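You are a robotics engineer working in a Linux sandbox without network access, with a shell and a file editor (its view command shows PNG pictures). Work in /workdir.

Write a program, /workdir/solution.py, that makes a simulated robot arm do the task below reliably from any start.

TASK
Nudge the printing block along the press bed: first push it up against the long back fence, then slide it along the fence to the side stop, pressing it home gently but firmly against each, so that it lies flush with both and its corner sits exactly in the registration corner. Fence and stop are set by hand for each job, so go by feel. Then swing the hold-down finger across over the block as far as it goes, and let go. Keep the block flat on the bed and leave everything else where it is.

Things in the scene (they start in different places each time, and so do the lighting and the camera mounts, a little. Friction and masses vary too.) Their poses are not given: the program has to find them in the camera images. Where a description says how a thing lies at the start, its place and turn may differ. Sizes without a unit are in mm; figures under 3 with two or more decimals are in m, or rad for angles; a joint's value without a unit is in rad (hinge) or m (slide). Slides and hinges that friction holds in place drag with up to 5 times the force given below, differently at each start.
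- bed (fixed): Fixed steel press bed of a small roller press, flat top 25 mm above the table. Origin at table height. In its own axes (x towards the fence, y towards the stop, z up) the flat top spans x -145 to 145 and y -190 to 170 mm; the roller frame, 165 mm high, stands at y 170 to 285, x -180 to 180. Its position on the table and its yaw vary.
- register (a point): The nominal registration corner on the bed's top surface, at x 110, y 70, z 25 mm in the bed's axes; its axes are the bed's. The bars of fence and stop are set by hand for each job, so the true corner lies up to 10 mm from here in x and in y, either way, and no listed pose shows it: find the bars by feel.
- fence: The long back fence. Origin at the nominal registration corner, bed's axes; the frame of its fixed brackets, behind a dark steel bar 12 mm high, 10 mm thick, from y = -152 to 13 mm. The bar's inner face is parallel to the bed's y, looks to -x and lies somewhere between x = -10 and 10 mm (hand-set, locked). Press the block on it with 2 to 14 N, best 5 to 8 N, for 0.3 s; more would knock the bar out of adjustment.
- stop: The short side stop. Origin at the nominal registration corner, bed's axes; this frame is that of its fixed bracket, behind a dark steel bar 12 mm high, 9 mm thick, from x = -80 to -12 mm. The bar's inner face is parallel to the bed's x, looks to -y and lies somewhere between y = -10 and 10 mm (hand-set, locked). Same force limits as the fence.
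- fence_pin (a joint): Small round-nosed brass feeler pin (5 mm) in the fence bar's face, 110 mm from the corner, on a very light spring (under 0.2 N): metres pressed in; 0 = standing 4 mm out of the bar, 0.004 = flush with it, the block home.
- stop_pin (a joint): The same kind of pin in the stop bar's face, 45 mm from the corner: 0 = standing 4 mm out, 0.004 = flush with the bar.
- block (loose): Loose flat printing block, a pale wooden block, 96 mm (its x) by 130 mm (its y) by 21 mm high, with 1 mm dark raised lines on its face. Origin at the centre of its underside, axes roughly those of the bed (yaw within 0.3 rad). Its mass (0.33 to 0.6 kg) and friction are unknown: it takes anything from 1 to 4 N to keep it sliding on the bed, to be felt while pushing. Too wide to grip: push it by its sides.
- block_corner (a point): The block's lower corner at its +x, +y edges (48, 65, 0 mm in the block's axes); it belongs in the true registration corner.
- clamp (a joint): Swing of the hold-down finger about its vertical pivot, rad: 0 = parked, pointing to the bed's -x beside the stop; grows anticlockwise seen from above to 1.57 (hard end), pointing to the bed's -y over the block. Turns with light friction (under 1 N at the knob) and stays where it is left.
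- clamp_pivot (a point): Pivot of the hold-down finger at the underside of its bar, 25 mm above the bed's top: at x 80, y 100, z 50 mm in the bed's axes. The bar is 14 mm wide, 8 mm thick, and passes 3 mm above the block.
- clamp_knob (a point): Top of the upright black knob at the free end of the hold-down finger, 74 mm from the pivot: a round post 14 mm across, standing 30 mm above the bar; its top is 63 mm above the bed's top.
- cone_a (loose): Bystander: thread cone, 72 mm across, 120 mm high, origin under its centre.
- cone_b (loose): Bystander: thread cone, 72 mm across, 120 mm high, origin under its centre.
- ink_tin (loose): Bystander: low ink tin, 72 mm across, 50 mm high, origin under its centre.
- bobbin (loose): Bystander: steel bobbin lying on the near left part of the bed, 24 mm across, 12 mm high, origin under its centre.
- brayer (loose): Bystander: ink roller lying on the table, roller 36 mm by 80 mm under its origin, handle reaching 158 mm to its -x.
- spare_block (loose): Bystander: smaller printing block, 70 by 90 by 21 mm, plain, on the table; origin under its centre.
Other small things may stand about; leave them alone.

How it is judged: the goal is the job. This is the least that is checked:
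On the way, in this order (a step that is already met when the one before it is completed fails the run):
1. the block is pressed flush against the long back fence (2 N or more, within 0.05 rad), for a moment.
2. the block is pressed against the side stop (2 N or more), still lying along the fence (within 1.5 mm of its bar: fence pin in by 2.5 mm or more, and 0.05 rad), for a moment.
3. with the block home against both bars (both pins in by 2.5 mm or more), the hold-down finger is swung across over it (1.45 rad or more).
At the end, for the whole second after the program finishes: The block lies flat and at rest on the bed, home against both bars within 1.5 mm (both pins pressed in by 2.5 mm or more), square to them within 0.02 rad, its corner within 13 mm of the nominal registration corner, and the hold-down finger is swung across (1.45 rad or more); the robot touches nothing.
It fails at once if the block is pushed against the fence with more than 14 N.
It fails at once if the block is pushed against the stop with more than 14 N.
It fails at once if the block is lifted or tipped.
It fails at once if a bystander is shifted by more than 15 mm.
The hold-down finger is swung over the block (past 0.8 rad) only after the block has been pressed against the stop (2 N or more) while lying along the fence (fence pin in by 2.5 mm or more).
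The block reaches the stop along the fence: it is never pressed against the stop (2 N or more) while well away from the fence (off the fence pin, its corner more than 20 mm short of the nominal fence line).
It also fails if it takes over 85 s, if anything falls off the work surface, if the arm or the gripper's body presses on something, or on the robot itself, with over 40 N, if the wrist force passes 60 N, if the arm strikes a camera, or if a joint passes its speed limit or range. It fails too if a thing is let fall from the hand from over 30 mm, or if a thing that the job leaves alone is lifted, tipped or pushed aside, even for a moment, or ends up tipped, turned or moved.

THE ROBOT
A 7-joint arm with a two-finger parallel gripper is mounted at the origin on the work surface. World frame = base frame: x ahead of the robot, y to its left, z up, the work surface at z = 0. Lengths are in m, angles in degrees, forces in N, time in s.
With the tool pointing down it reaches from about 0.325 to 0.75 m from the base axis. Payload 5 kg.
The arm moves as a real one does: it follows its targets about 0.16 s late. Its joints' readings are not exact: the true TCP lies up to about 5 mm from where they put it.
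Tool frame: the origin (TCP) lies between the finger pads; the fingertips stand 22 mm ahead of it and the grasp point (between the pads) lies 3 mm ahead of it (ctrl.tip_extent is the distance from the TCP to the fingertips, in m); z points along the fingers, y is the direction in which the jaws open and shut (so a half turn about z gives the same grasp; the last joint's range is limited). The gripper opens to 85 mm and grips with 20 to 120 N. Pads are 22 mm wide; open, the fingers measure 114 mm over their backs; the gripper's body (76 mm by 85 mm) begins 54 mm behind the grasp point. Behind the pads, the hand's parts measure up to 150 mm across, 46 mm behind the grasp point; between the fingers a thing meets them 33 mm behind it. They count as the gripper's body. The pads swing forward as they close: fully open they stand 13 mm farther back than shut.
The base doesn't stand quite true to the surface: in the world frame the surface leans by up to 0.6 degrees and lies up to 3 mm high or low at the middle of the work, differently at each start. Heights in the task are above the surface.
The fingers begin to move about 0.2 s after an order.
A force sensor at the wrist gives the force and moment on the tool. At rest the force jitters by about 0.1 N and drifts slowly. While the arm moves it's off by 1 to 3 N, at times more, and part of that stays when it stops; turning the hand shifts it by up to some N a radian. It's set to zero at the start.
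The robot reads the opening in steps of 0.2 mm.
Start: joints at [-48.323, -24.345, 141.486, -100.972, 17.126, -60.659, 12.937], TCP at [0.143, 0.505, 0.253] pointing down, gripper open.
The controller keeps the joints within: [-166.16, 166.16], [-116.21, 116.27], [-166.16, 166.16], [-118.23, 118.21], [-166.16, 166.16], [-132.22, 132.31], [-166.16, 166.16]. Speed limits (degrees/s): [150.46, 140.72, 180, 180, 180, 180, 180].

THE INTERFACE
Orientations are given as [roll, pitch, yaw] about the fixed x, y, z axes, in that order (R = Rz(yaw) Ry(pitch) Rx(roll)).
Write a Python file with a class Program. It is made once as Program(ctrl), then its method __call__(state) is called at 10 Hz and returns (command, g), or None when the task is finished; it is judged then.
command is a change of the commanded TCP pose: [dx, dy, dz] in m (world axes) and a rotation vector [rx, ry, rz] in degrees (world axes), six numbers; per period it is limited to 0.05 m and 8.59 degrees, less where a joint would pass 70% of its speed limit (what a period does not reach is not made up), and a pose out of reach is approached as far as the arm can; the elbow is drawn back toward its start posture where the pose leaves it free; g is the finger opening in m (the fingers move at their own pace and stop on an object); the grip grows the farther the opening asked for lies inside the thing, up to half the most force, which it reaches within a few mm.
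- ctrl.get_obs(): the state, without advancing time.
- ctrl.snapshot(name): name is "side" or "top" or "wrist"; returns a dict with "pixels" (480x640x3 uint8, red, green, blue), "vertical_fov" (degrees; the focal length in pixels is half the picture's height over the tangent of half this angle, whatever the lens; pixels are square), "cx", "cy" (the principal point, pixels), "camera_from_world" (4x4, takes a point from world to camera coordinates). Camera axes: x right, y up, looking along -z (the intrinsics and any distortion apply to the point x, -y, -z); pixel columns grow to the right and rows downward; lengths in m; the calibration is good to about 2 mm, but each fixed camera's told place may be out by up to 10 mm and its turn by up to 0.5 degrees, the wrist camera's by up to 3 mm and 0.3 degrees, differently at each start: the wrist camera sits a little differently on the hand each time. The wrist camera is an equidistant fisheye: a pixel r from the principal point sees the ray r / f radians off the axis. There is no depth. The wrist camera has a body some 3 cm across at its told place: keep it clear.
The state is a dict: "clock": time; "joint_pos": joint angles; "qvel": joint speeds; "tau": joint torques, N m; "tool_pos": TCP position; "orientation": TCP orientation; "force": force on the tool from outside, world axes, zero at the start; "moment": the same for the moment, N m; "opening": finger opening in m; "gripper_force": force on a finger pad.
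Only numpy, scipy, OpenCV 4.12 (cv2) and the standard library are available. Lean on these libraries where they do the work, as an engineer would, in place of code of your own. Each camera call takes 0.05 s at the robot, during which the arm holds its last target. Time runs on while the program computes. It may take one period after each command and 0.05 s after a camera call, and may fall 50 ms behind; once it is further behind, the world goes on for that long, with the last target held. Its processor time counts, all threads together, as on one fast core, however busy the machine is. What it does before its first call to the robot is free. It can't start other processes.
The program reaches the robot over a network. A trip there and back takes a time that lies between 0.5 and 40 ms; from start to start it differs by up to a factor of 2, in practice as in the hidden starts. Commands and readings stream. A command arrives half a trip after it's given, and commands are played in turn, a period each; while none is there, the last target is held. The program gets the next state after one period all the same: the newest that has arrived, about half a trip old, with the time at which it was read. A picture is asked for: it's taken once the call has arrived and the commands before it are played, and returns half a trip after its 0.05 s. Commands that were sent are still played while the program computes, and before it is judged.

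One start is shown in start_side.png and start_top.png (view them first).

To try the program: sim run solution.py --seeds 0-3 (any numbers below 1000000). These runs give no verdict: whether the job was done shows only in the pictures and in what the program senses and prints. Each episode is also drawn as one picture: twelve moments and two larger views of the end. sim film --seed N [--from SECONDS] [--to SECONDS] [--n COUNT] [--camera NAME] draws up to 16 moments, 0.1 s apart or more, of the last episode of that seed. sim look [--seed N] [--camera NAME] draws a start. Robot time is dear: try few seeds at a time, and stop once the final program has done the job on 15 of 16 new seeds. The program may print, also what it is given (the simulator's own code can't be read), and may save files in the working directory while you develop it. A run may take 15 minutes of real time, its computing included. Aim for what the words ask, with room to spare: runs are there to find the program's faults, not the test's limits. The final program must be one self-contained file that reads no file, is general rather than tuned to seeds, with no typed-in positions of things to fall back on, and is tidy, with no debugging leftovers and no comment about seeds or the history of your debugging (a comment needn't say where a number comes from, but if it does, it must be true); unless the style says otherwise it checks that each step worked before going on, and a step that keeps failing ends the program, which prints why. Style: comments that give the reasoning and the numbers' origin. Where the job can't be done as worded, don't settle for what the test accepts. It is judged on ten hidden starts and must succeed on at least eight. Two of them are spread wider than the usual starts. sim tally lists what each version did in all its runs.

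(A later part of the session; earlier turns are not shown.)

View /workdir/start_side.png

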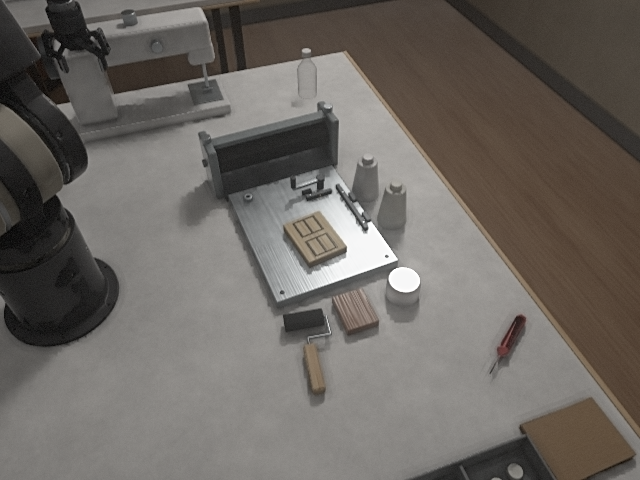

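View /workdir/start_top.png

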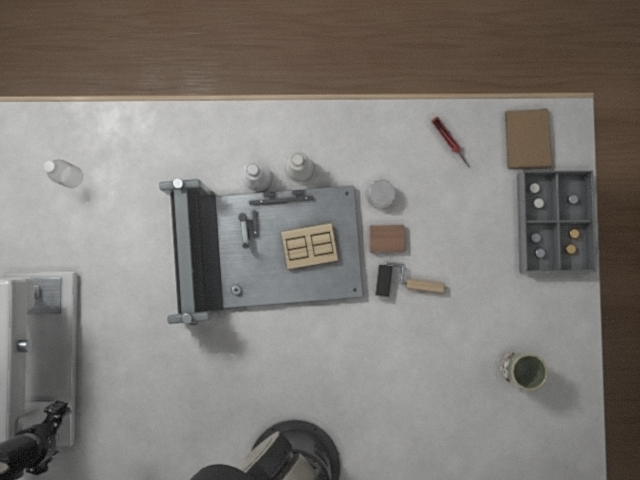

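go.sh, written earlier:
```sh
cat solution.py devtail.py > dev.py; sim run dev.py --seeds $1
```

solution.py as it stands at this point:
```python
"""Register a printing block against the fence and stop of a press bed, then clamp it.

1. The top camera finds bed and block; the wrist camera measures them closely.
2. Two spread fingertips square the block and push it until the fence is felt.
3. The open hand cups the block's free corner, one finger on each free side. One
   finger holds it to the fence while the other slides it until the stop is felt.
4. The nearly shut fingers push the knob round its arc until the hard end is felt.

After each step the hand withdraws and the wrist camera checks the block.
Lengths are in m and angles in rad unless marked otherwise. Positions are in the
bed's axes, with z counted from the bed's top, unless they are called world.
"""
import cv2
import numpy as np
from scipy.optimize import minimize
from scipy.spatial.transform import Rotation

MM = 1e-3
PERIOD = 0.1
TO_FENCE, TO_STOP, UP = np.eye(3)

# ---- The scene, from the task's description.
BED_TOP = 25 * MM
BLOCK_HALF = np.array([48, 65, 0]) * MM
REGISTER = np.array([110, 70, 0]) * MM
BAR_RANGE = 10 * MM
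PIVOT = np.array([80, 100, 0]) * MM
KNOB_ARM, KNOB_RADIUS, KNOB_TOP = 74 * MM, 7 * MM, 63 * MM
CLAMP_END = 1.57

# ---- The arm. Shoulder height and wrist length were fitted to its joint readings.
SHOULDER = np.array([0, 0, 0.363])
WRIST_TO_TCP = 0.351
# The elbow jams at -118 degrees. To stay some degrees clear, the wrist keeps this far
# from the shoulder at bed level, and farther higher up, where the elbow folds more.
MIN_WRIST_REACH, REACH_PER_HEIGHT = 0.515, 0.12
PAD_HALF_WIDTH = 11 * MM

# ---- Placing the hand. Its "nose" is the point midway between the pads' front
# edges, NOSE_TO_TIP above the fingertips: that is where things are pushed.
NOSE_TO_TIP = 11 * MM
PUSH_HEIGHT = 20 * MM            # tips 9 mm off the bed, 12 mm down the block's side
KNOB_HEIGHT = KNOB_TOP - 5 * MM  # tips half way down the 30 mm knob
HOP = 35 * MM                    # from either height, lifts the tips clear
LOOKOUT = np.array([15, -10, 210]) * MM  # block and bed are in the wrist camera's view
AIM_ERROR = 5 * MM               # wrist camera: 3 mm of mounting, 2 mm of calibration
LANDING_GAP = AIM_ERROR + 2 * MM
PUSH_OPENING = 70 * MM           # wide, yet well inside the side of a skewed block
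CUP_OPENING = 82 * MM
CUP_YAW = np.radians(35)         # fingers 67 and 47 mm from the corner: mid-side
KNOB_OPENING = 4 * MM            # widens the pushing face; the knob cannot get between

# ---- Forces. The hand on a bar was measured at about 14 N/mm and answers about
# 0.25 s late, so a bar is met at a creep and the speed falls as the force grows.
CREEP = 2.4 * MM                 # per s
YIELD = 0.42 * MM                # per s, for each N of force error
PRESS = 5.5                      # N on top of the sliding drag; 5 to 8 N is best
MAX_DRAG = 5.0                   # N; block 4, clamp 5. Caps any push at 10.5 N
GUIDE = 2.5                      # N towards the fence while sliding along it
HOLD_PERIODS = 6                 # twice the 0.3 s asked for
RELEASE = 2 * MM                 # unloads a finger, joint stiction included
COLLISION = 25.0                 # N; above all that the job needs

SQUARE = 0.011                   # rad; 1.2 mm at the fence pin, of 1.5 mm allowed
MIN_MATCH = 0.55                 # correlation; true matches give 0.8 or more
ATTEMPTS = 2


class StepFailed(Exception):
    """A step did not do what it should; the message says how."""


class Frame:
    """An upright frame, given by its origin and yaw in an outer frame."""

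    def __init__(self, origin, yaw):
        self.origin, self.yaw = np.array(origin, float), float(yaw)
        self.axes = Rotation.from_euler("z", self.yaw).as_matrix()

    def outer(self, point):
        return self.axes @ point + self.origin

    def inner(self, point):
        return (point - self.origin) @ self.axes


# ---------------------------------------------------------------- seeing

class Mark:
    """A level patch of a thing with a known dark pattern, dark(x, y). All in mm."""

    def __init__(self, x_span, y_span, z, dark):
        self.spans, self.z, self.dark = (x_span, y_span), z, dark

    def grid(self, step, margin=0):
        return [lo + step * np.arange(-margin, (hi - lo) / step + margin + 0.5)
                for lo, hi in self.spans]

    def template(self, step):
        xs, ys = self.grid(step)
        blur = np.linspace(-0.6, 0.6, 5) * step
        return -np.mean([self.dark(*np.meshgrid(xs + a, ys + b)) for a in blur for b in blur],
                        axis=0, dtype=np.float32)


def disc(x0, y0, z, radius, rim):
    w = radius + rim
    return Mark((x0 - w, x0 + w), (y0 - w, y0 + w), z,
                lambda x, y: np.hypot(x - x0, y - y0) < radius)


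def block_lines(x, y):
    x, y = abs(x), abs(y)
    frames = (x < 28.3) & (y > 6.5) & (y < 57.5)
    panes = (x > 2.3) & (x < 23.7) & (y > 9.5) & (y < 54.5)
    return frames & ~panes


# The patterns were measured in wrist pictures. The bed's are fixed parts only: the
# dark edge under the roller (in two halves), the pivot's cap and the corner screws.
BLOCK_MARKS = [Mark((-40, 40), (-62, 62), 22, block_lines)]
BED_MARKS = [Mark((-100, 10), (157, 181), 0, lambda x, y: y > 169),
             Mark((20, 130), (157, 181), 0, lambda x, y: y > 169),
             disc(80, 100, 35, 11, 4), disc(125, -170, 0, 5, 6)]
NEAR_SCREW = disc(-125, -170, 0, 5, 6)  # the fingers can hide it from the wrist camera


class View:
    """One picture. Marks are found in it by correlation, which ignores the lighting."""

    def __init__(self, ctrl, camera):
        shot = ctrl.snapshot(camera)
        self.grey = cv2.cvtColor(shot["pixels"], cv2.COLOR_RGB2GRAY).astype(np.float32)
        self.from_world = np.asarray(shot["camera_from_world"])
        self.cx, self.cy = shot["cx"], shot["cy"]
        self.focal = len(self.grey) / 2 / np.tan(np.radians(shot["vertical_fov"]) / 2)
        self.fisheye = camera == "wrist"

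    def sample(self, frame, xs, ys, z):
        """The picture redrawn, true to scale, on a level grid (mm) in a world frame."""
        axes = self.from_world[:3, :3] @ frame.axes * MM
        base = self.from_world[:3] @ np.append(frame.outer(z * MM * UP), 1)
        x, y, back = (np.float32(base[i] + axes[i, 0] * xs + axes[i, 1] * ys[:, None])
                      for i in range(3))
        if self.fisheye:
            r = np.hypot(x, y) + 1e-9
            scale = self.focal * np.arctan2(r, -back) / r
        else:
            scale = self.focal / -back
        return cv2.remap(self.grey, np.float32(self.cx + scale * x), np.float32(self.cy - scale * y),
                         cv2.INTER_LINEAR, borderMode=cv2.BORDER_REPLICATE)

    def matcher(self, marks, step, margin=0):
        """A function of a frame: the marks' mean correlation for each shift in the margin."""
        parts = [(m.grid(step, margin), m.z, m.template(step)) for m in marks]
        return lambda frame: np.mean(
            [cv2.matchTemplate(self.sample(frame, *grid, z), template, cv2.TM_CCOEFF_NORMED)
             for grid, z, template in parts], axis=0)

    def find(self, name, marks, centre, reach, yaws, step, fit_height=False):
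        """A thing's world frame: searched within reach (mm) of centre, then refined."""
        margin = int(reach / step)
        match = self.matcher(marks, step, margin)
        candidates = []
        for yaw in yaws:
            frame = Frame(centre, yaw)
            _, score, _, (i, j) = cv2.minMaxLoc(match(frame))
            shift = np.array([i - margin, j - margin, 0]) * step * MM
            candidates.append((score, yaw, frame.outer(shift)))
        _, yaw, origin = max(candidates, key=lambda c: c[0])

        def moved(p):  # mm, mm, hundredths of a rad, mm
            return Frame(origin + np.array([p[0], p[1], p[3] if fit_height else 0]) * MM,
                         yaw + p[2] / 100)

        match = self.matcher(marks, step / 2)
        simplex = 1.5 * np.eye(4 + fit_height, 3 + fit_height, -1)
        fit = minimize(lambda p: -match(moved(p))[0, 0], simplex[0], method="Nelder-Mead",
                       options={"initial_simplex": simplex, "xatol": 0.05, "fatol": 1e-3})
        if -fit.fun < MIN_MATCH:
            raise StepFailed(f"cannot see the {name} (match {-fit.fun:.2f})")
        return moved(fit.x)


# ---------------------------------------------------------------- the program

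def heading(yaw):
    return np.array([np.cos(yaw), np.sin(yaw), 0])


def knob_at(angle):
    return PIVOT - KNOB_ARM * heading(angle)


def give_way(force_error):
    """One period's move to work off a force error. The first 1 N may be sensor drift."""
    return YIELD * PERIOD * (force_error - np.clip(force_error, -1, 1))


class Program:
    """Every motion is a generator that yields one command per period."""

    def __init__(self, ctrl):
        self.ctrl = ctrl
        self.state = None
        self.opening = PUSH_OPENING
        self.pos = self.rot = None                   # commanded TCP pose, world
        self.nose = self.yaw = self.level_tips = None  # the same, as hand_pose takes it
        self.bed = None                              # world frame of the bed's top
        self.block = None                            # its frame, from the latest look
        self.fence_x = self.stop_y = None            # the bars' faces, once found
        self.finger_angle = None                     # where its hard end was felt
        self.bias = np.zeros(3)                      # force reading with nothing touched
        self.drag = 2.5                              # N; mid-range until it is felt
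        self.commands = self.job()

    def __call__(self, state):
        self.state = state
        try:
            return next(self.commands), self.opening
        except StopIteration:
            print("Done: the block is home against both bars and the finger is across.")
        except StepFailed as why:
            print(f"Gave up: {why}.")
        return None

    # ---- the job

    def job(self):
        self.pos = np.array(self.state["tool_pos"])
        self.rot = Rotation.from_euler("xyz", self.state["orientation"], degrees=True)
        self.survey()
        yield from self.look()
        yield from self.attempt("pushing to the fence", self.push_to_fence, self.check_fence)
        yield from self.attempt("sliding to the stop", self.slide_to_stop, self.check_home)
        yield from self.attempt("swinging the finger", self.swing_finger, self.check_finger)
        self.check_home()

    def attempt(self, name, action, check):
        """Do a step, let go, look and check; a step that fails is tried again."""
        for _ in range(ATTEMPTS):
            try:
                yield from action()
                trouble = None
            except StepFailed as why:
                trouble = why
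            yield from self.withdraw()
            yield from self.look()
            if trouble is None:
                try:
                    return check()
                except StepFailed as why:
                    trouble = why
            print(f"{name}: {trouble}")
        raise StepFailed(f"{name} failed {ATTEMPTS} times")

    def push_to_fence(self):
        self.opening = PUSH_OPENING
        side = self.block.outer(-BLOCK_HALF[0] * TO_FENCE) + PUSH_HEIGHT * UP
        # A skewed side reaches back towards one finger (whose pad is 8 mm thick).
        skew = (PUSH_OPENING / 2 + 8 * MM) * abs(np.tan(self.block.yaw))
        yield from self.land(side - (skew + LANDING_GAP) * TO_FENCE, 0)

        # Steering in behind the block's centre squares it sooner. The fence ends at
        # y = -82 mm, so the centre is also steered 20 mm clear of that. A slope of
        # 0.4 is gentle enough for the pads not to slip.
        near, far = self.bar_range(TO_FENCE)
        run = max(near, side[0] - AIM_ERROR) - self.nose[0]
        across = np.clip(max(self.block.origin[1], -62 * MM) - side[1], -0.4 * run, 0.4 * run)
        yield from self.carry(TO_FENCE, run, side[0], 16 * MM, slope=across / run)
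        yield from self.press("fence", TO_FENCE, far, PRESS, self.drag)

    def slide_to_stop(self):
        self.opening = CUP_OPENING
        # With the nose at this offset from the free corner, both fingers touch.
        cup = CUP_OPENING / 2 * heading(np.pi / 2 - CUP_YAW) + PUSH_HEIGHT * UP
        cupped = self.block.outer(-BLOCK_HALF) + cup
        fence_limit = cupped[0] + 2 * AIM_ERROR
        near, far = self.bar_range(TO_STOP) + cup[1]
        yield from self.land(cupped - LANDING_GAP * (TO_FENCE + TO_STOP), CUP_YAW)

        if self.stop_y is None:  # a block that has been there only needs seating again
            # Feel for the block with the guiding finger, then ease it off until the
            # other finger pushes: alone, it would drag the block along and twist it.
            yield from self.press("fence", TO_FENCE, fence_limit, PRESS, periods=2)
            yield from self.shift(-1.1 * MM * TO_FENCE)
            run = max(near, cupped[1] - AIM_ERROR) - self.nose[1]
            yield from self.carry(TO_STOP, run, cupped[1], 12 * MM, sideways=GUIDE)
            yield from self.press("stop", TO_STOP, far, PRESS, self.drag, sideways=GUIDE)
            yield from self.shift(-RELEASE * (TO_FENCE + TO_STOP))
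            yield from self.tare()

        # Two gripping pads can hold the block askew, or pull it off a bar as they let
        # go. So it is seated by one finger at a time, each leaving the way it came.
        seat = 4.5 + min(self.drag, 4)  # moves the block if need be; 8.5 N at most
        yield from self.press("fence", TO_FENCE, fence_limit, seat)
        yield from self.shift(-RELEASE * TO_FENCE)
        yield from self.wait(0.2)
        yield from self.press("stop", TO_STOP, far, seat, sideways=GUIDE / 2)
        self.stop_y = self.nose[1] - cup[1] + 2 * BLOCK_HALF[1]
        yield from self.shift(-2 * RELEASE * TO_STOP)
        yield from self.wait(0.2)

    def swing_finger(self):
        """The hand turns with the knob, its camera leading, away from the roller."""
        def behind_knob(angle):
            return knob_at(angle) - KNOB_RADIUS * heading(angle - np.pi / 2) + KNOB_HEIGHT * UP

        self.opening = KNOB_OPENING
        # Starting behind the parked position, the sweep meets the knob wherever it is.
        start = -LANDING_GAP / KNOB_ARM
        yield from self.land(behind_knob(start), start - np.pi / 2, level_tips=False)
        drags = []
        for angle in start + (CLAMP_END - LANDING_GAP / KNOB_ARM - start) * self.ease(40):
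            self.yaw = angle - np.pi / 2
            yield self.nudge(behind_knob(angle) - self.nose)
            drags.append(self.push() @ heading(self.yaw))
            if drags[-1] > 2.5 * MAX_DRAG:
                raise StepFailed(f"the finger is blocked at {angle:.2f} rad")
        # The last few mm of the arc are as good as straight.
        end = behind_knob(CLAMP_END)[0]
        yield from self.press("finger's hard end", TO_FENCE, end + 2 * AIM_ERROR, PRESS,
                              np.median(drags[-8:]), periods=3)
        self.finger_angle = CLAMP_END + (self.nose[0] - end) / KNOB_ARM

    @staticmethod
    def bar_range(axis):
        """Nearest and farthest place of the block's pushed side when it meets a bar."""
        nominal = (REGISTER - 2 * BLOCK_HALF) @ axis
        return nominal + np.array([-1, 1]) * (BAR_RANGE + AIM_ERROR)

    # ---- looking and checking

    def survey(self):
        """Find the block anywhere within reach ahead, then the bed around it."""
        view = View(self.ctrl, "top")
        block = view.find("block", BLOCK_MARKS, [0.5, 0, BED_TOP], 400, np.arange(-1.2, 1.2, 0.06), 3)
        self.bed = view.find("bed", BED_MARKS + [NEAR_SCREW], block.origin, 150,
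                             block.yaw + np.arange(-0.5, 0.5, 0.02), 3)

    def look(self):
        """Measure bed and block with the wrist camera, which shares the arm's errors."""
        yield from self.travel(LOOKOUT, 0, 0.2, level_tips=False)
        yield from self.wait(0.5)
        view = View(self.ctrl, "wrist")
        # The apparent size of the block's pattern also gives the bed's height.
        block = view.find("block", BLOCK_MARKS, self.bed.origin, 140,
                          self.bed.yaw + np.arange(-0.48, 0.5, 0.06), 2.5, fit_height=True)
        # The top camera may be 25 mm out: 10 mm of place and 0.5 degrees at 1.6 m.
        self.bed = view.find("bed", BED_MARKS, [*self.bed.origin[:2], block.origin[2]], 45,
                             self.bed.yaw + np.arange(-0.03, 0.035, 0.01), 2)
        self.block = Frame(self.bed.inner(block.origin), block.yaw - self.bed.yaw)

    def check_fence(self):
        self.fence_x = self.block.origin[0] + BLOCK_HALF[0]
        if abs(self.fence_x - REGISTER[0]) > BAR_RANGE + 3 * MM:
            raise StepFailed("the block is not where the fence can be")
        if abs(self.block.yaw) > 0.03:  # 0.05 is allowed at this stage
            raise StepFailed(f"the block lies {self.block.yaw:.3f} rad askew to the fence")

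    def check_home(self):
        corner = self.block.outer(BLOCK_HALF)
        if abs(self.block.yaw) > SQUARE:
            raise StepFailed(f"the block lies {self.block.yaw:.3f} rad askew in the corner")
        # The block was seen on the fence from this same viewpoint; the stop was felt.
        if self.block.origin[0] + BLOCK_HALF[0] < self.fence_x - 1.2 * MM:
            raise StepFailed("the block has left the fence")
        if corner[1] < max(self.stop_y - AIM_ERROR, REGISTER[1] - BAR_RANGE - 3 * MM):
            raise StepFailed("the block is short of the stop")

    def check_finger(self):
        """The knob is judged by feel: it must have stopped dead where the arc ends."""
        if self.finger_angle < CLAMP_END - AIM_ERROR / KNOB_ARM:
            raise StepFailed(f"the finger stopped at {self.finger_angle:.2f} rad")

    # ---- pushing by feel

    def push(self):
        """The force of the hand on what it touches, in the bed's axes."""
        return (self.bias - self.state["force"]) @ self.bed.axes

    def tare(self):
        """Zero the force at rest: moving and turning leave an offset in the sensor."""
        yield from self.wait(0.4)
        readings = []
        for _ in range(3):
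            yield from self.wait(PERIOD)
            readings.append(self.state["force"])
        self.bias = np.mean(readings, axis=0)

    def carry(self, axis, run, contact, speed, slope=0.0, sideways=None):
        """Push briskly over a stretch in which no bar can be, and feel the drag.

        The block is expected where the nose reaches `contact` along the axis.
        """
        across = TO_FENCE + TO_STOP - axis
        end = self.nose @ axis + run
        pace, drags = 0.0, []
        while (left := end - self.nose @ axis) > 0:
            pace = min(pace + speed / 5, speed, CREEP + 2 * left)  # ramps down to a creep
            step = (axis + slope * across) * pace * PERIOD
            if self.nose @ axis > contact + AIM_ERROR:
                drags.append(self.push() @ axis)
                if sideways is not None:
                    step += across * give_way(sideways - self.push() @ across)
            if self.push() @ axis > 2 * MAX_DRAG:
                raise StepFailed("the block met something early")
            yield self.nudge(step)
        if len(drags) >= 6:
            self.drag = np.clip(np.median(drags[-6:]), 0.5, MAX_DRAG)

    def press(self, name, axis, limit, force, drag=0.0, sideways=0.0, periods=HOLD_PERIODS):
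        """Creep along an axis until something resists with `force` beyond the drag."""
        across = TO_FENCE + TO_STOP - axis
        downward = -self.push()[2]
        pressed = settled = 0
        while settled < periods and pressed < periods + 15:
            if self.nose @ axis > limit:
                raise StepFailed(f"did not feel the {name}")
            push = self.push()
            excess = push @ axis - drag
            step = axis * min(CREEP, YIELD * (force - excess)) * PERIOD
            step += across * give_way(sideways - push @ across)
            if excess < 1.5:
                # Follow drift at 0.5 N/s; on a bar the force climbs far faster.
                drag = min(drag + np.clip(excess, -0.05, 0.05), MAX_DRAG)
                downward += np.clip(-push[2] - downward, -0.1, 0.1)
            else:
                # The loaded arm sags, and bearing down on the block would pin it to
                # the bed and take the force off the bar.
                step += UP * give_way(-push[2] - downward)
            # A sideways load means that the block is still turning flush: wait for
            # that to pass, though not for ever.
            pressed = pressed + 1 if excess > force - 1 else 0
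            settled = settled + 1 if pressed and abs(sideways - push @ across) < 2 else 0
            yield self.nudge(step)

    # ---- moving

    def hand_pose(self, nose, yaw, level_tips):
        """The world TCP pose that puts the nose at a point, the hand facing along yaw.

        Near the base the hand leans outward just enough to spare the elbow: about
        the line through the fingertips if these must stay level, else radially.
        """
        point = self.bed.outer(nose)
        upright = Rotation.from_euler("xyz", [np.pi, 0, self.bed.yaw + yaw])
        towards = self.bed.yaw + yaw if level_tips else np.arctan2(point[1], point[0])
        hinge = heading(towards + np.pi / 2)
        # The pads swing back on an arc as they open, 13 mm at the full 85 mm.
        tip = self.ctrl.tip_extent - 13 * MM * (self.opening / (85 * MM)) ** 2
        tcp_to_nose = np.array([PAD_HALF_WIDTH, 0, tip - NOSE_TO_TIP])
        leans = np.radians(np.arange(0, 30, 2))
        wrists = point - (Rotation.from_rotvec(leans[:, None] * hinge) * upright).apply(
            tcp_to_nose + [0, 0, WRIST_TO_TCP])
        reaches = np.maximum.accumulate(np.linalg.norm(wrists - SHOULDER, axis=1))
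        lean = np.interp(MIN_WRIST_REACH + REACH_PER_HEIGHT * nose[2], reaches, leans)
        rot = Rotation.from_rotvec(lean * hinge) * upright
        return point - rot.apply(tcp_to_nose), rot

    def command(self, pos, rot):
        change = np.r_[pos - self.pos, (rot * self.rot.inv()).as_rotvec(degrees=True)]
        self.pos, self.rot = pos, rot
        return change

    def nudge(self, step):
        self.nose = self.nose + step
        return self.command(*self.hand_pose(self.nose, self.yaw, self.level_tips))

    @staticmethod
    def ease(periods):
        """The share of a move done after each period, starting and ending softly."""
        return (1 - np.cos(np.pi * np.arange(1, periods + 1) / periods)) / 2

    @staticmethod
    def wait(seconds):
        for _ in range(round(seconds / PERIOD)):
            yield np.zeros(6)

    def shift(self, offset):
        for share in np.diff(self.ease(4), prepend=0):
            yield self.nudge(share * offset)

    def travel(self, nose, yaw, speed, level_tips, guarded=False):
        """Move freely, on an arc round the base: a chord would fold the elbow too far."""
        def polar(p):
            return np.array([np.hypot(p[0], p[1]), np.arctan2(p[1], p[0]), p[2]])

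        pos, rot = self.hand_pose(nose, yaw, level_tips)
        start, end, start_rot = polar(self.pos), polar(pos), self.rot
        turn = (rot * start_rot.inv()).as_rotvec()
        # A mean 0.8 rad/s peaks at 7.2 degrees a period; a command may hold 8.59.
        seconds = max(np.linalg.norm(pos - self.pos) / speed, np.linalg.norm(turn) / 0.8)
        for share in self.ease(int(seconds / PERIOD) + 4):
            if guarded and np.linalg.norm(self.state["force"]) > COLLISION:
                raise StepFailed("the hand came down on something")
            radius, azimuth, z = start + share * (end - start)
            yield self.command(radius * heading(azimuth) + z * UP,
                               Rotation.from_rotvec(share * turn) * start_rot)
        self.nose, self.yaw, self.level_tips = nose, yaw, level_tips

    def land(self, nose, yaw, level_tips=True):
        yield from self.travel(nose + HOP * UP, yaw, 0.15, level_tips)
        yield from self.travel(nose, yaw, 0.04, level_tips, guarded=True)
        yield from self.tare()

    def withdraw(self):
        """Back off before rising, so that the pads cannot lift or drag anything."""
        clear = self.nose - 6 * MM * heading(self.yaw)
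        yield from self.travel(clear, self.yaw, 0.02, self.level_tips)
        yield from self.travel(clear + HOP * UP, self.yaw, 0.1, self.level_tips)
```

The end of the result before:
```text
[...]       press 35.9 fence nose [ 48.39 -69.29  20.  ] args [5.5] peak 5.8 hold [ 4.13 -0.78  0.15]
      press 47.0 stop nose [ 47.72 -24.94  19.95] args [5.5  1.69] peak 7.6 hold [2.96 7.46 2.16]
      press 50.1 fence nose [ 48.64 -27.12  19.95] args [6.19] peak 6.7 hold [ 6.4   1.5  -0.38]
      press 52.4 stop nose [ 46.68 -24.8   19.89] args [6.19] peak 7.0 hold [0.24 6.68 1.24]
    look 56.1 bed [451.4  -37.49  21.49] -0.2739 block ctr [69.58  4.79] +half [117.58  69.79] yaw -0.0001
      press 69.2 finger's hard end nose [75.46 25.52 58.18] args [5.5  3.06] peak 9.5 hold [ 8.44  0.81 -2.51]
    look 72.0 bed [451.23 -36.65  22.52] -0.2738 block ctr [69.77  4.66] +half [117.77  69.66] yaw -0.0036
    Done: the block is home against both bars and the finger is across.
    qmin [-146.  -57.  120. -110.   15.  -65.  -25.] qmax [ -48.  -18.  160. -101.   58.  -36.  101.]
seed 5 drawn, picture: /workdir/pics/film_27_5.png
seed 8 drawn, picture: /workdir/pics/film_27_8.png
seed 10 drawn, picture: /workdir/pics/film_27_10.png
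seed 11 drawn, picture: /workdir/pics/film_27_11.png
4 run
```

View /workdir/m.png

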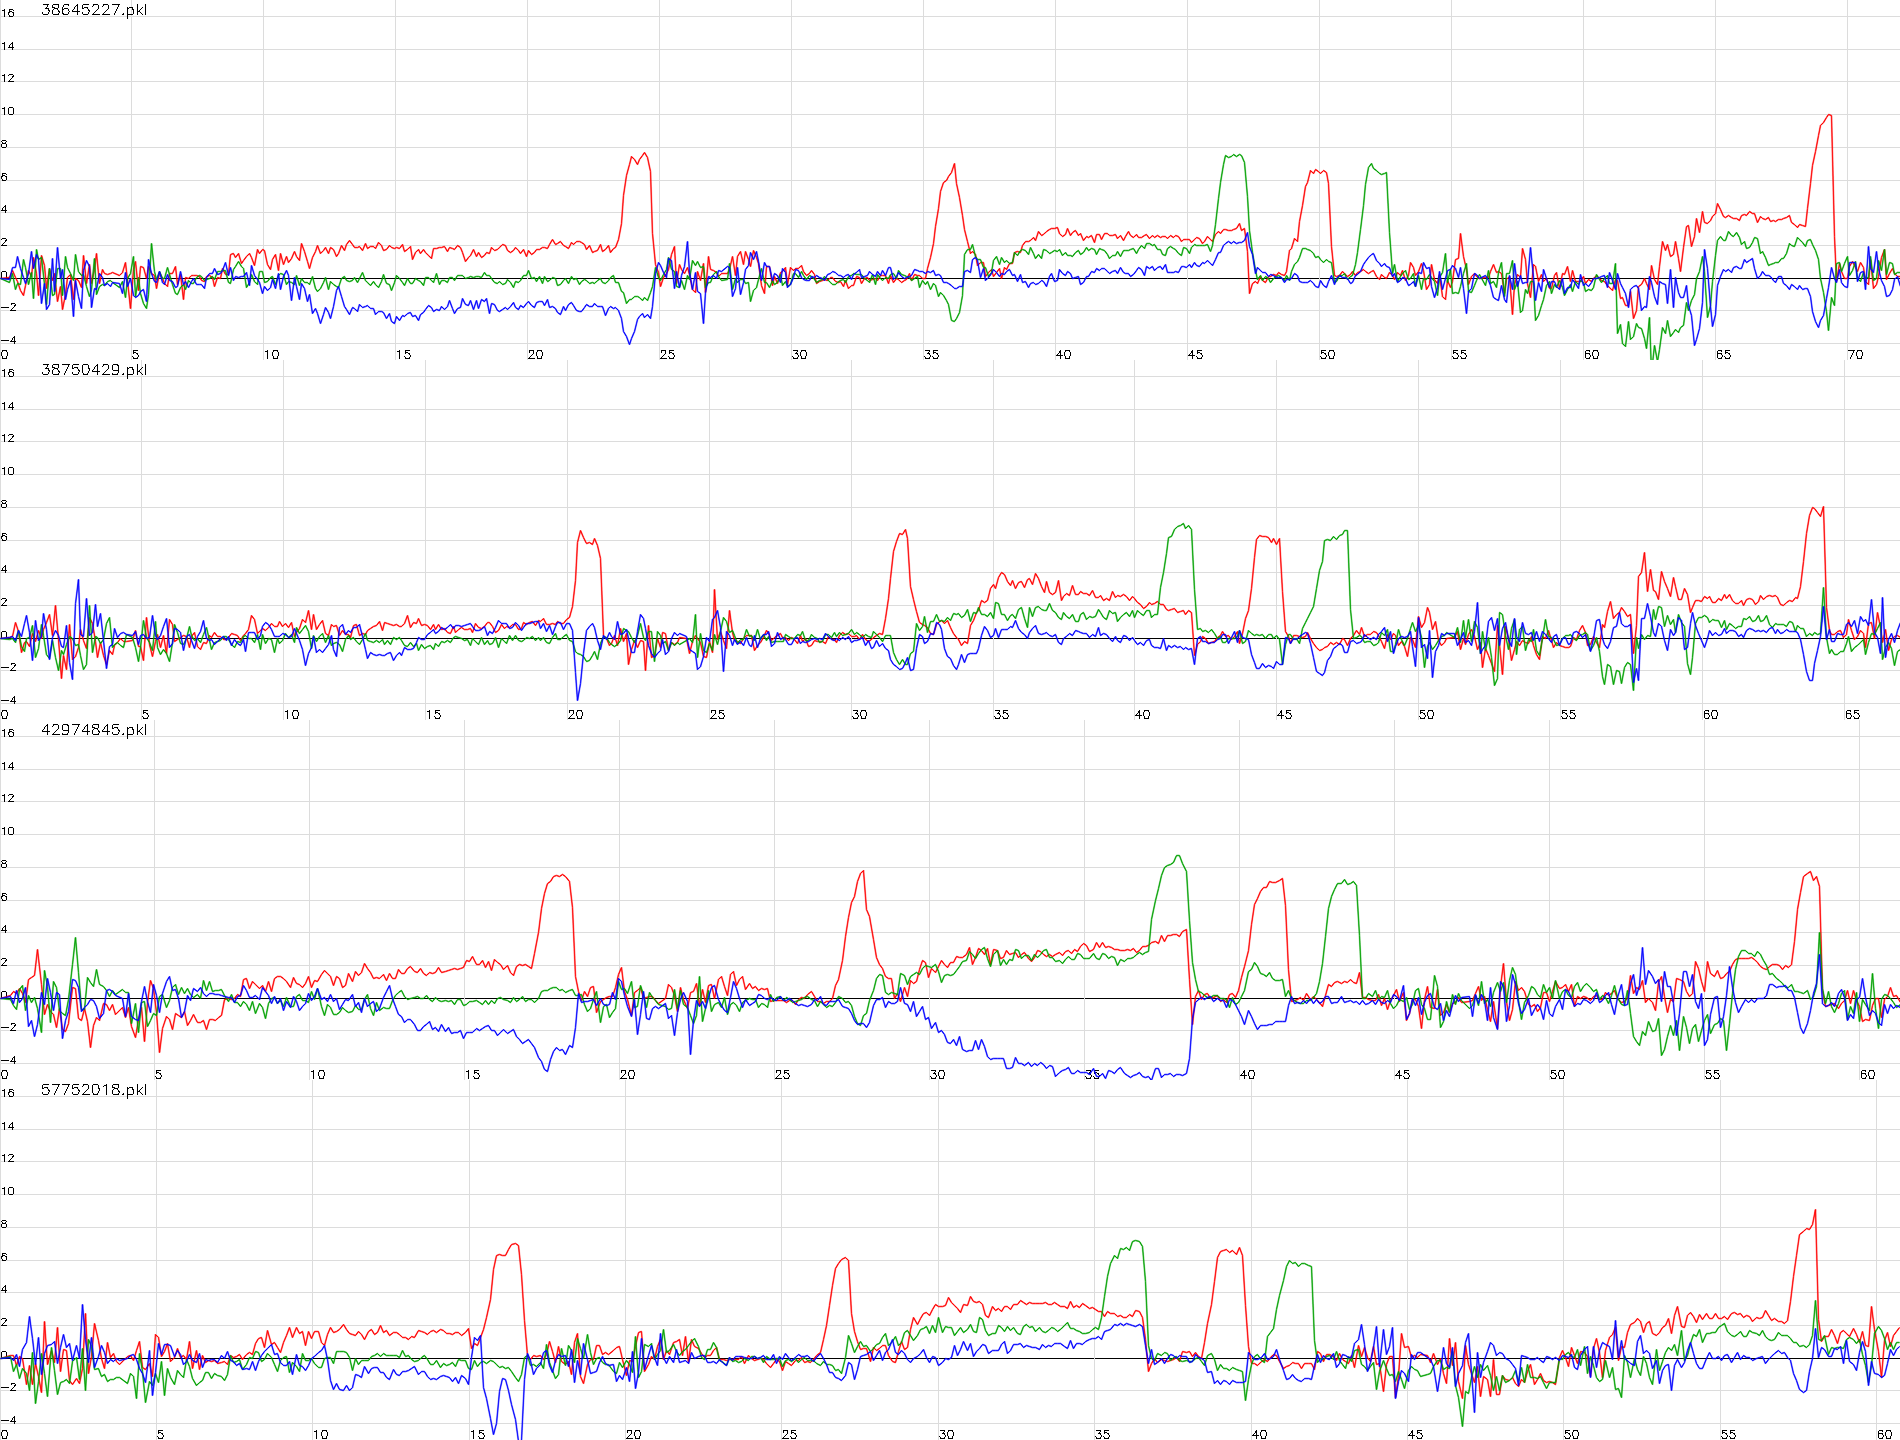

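```bash
cd /workdir; cat > patch2.py <<'E'
s=open('solution.py').read()
def rep(a,b):
    global s
    assert s.count(a)==1,a
    s=s.replace(a,b)
i=s.index('    def carry(');j=s.index('    # ---- moving')
s=s[:i]+'''    def keep_level(self):
        """One period's move up or down, so that the pads bear lightly on what they push.

        The loaded arm sags and the bed leans. Pulling up would tip the block; bearing
        down hard would pin it to the bed and take the force off the bar.
        """
        z = self.nose[2] + give_way(-BEAR_DOWN - self.push()[2])
        return UP * (np.clip(z, self.landed_z - 2 * MM, self.landed_z + 2 * MM) - self.nose[2])

    def carry(self, axis, run, contact, speed, slope=0.0, sideways=None):
        """Push briskly over a stretch in which no bar can be, and feel the drag.

        The block is expected where the nose reaches `contact` along the axis.
        """
        across = TO_FENCE + TO_STOP - axis
        end = self.nose @ axis + run
        pace, drags = 0.0, []
        while (left := end - self.nose @ axis) > 0:
            push = self.push()
            if push @ axis > 2 * MAX_DRAG:
                raise StepFailed("the block met something early")
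            pace = min(pace + speed / 5, speed, CREEP + 2 * left)  # ramps down to a creep
            step = (axis + slope * across) * pace * PERIOD
            if self.nose @ axis > contact + AIM_ERROR:
                drags.append(push @ axis)
                step += self.keep_level()
                if sideways is not None:
                    step += across * give_way(sideways - push @ across)
            yield self.nudge(step)
        if len(drags) >= 6:
            self.drag = np.clip(np.median(drags[-6:]), 0.5, MAX_DRAG)

    def press(self, name, axis, limit, force, drag=0.0, sideways=0.0, periods=HOLD_PERIODS):
        """Creep along an axis until something resists with `force` beyond the drag."""
        across = TO_FENCE + TO_STOP - axis
        pressed = settled = 0
        while settled < periods and pressed < periods + 15:
            if self.nose @ axis > limit:
                raise StepFailed(f"did not feel the {name}")
            push = self.push()
            excess, side_error = push @ axis - drag, sideways - push @ across
            if excess < force / 2:
                # Follow drift at 0.5 N/s; on a bar the force climbs far faster.
                drag = min(drag + np.clip(excess, -0.05, 0.05), MAX_DRAG)
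            # A sideways load means that the block is still turning flush: wait for
            # that to pass, though not for ever.
            pressed = pressed + 1 if excess > force - 1 else 0
            settled = settled + 1 if pressed and abs(side_error) < 2 else 0
            yield self.nudge(axis * min(CREEP, YIELD * (force - excess)) * PERIOD
                             + across * give_way(side_error) + self.keep_level())

'''+s[j:]
rep('''HOLD_PERIODS = 6 ''','''BEAR_DOWN = 1.0                  # N; with give_way's slack, 0 to 2 N down and never up
HOLD_PERIODS = 6 ''')
rep('''level_tips, guarded=True)
''','''level_tips, guarded=True)
        self.landed_z = nose[2]
''')
rep('''        self.bed = None  ''','''        self.landed_z = None                         # nose height of the current push
        self.bed = None  ''')
open('solution.py','w').write(s)
E
python3 patch2.py && cat solution.py devtail.py > inj.py && cat >> inj.py <<'E'
_ch=_P.check_home
def _once(s):
    if not hasattr(s,'_x'): s._x=1; raise StepFailed('INJECTED')
    _ch(s)
_P.check_home=_once
E
sim run inj.py --seeds 8 && sh go.sh 100-103 && python3 pl.py 5
```

View /workdir/m.png

```text
seed 8: ran (77.51 s, 0.5 s of it while the program computed)
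  peaks (forces smoothed over 0.04 s; joint_speed as a share of its limit): {'wrist_N': 8.19, 'joint_speed': 0.31}
  printed:
    /workdir/d/r_1799219060469267025.pkl
    look 3.8 bed [506.24 100.72  25.85] 0.1781 block ctr [ 15.69 -57.31] +half [63.69  7.69] yaw -0.0774
      press 16.4 fence nose [ 11.05 -57.32  20.07] args [5.5  1.62] peak 7.0 hold [ 6.45 -0.42 -0.95]
    look 19.4 bed [506.29 101.    25.2 ] 0.1771 block ctr [ 58.27 -57.02] +half [106.27   7.98] yaw -0.0006
      press 26.7 fence nose [ 34.77 -95.4   19.94] args [5.5] peak 5.3 hold [ 3.45 -0.22 -0.8 ]
      press 36.2 stop nose [ 33.96 -33.82  19.62] args [5.5  2.14] peak 7.4 hold [3.13 7.22 0.14]
      press 39.4 fence nose [ 35.1  -35.82  19.64] args [6.64] peak 7.0 hold [ 6.75 -0.66 -2.33]
      press 41.5 stop nose [ 33.4  -33.76  19.57] args [6.64] peak 6.4 hold [-0.25  6.21 -1.44]
    look 45.1 bed [506.32 100.65  25.53] 0.1779 block ctr [58.23 -2.42] +half [106.23  62.58] yaw 0.0006
    sliding to the stop: INJECTED
      press 52.8 fence nose [ 35.07 -40.86  19.62] args [6.64] peak 7.0 hold [ 6.86 -0.81 -2.26]
      press 57.2 stop nose [ 33.55 -33.48  19.18] args [6.64] peak 7.1 hold [1.68 6.99 0.2 ]
    look 60.8 bed [506.3  100.75  25.35] 0.1775 block ctr [58.18 -2.26] +half [106.18  62.74] yaw 0.0018
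      press 73.2 finger's hard end nose [74.03 26.43 57.82] args [5.5  2.17] peak 8.1 hold [ 6.68  0.41 -2.36]
    look 76.1 bed [506.   101.22  25.35] 0.1771 block ctr [58.37 -2.43] +half [106.37  62.57] yaw -0.0005
    Done: the block is home against both bars and the finger is across.
    qmin [-137.  -51.  127. -109.   15.  -61.  -39.] qmax [-48. -23. 163. -95.  49. -33. 103.]
seed 8 drawn, picture: /workdir/pics/film_28_8.png
1 run
seed 100: ran (66.64 s, 0.58 s of it while the program computed)
  peaks (forces smoothed over 0.04 s; joint_speed as a share of its limit): {'wrist_N': 8.87, 'joint_speed': 0.33}
  printed:
    /workdir/d/r_1799219153680482536.pkl
    look 4.7 bed [574.77 -44.72  24.54] -0.2690 block ctr [ 18.97 -48.47] +half [66.97 16.53] yaw 0.2442
      press 20.9 fence nose [ 18.73 -48.39  20.02] args [5.5  0.92] peak 7.2 hold [ 6.48 -1.37 -2.69]
    look 23.9 bed [574.83 -44.27  24.47] -0.2699 block ctr [ 64.95 -52.92] +half [112.95  12.08] yaw -0.0013
      press 31.8 fence nose [ 42.6  -91.27  19.9 ] args [5.5] peak 5.5 hold [ 3.37  0.05 -1.03]
      press 40.4 stop nose [ 41.82 -35.03  19.81] args [5.5  1.99] peak 7.1 hold [ 2.54  6.95 -0.5 ]
      press 43.5 fence nose [ 42.72 -37.03  19.76] args [6.49] peak 6.8 hold [ 6.75 -0.78 -1.88]
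      press 45.7 stop nose [ 41.07 -35.01  20.06] args [6.49] peak 6.6 hold [-0.05  6.4  -2.47]
    look 49.4 bed [574.75 -44.63  24.42] -0.2689 block ctr [64.8  -3.77] +half [112.8   61.23] yaw -0.0012
      press 62.3 finger's hard end nose [75.29 26.7  57.9 ] args [5.5  1.56] peak 7.5 hold [ 5.72  0.79 -2.23]
    look 65.2 bed [574.66 -44.02  24.7 ] -0.2688 block ctr [65.23 -4.05] +half [113.23  60.95] yaw -0.0062
    Done: the block is home against both bars and the finger is across.
    qmin [-155.  -56.  133. -109.   17.  -64.  -27.] qmax [-48. -24. 163. -80.  44. -33. 118.]
seed 101: ran (70.73 s, 0.57 s of it while the program computed)
  peaks (forces smoothed over 0.04 s; joint_speed as a share of its limit): {'wrist_N': 8.04, 'joint_speed': 0.3}
  printed:
    /workdir/d/r_1799219153888804995.pkl
    look 4.3 bed [472.29 -29.57  22.9 ] 0.0662 block ctr [ -3.33 -33.97] +half [44.67 31.03] yaw -0.0837
      press 22.2 fence nose [ 20.02 -33.98  21.09] args [5.5  1.88] peak 8.0 hold [ 7.76 -0.73 -1.23]
    look 25.1 bed [472.04 -29.59  24.4 ] 0.0673 block ctr [ 66.99 -32.74] +half [114.99  32.26] yaw 0.0007
      press 32.7 fence nose [ 44.04 -71.16  19.64] args [5.5] peak 5.8 hold [ 4.35 -0.82 -0.8 ]
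      press 43.1 stop nose [ 43.81 -27.09  19.44] args [5.5  2.07] peak 7.8 hold [ 1.17  7.53 -0.75]
      press 46.5 fence nose [ 44.72 -29.49  19.39] args [6.57] peak 7.0 hold [ 6.78  1.27 -1.48]
      press 50.4 stop nose [ 43.83 -26.83  19.3 ] args [6.57] peak 7.1 hold [ 0.16  6.8  -0.36]
    look 54.1 bed [472.24 -30.    23.57] 0.0668 block ctr [67.04  3.7 ] +half [115.04  68.7 ] yaw -0.0019
      press 66.3 finger's hard end nose [73.9  27.09 57.94] args [5.5  1.34] peak 6.5 hold [ 5.2  -0.71 -1.88]
    look 69.2 bed [471.84 -29.05  23.94] 0.0669 block ctr [67.29  3.42] +half [115.29  68.42] yaw -0.0026
    Done: the block is home against both bars and the finger is across.
    qmin [-147.  -57.  119. -111.   13.  -62.  -45.] qmax [ -48.  -17.  161. -101.   58.  -31.   83.]
seed 102: ran (59.94 s, 0.58 s of it while the program computed)
  peaks (forces smoothed over 0.04 s; joint_speed as a share of its limit): {'wrist_N': 10.72, 'joint_speed': 0.29}
  printed:
    /workdir/d/r_1799219153805457628.pkl
    look 3.9 bed [442.75  44.28  20.25] -0.1119 block ctr [  9.72 -55.  ] +half [57.72 10.  ] yaw 0.0392
      press 15.8 fence nose [  8.18 -55.    19.97] args [5.5  1.32] peak 7.6 hold [ 7.49 -0.57 -2.07]
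    look 18.8 bed [442.45  44.64  20.53] -0.1119 block ctr [ 57.67 -54.75] +half [105.67  10.25] yaw 0.0007
      press 25.5 fence nose [ 32.65 -93.15  19.78] args [5.5] peak 6.2 hold [ 4.56 -0.67  0.17]
      press 34.3 stop nose [ 31.99 -34.94  19.79] args [5.5  2.19] peak 8.0 hold [ 1.77  7.74 -1.4 ]
      press 37.6 fence nose [ 33.1  -37.22  19.7 ] args [6.69] peak 7.3 hold [ 7.06  1.26 -0.47]
      press 40.0 stop nose [ 31.44 -34.59  19.48] args [6.69] peak 7.0 hold [-0.37  6.81  0.7 ]
    look 43.6 bed [442.45  44.18  21.06] -0.1109 block ctr [57.9  -3.43] +half [105.9   61.57] yaw -0.0016
      press 55.7 finger's hard end nose [73.21 25.53 58.14] args [5.5  3.42] peak 9.1 hold [ 8.15  0.48 -2.46]
    look 58.5 bed [441.92  44.89  21.18] -0.1107 block ctr [58.23 -3.55] +half [106.23  61.45] yaw -0.0022
    Done: the block is home against both bars and the finger is across.
    qmin [-137.  -57.  120. -110.   15.  -64.  -23.] qmax [ -48.  -18.  160. -101.   58.  -38.  102.]
seed 103: ran (69.85 s, 0.59 s of it while the program computed)
  peaks (forces smoothed over 0.04 s; joint_speed as a share of its limit): {'wrist_N': 9.03, 'joint_speed': 0.3}
  printed:
    /workdir/d/r_1799219153691743711.pkl
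    look 4.1 bed [483.    28.03  22.15] 0.2209 block ctr [ 14.81 -69.65] +half [62.81 -4.65] yaw 0.0969
      press 18.1 fence nose [ 13.4  -61.95  20.15] args [5.5  1.58] peak 9.3 hold [ 8.88  0.79 -1.52]
    look 21.1 bed [482.67  27.86  22.54] 0.2225 block ctr [ 60.69 -64.1 ] +half [108.69   0.9 ] yaw -0.0008
      press 28.8 fence nose [  37.78 -102.48   19.92] args [5.5] peak 5.6 hold [ 3.88 -0.12 -1.06]
      press 44.7 stop nose [ 37.26 -20.8   19.2 ] args [5.5  1.27] peak 8.1 hold [2.92 7.68 1.24]
      press 47.6 fence nose [ 37.74 -22.92  19.  ] args [5.77] peak 6.7 hold [ 6.42  1.28 -0.6 ]
      press 49.8 stop nose [ 35.9  -20.86  18.91] args [5.77] peak 6.3 hold [ 0.04  6.25 -0.03]
    look 53.4 bed [482.93  27.34  22.28] 0.2223 block ctr [60.59  8.67] +half [108.59  73.67] yaw -0.0013
      press 65.6 finger's hard end nose [73.8  26.18 58.15] args [5.5  2.09] peak 7.5 hold [ 6.25  0.47 -3.01]
    look 68.4 bed [482.45  28.33  23.1 ] 0.2222 block ctr [60.98  8.3 ] +half [108.98  73.3 ] yaw -0.0050
    Done: the block is home against both bars and the finger is across.
    qmin [-145.  -57.  119. -110.   13.  -61.  -50.] qmax [ -48.  -18.  161. -101.   58.  -31.   81.]
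seed 100 drawn, picture: /workdir/pics/film_32_100.png
seed 101 drawn, picture: /workdir/pics/film_32_101.png
seed 102 drawn, picture: /workdir/pics/film_32_102.png
seed 103 drawn, picture: /workdir/pics/film_32_103.png
4 run
```

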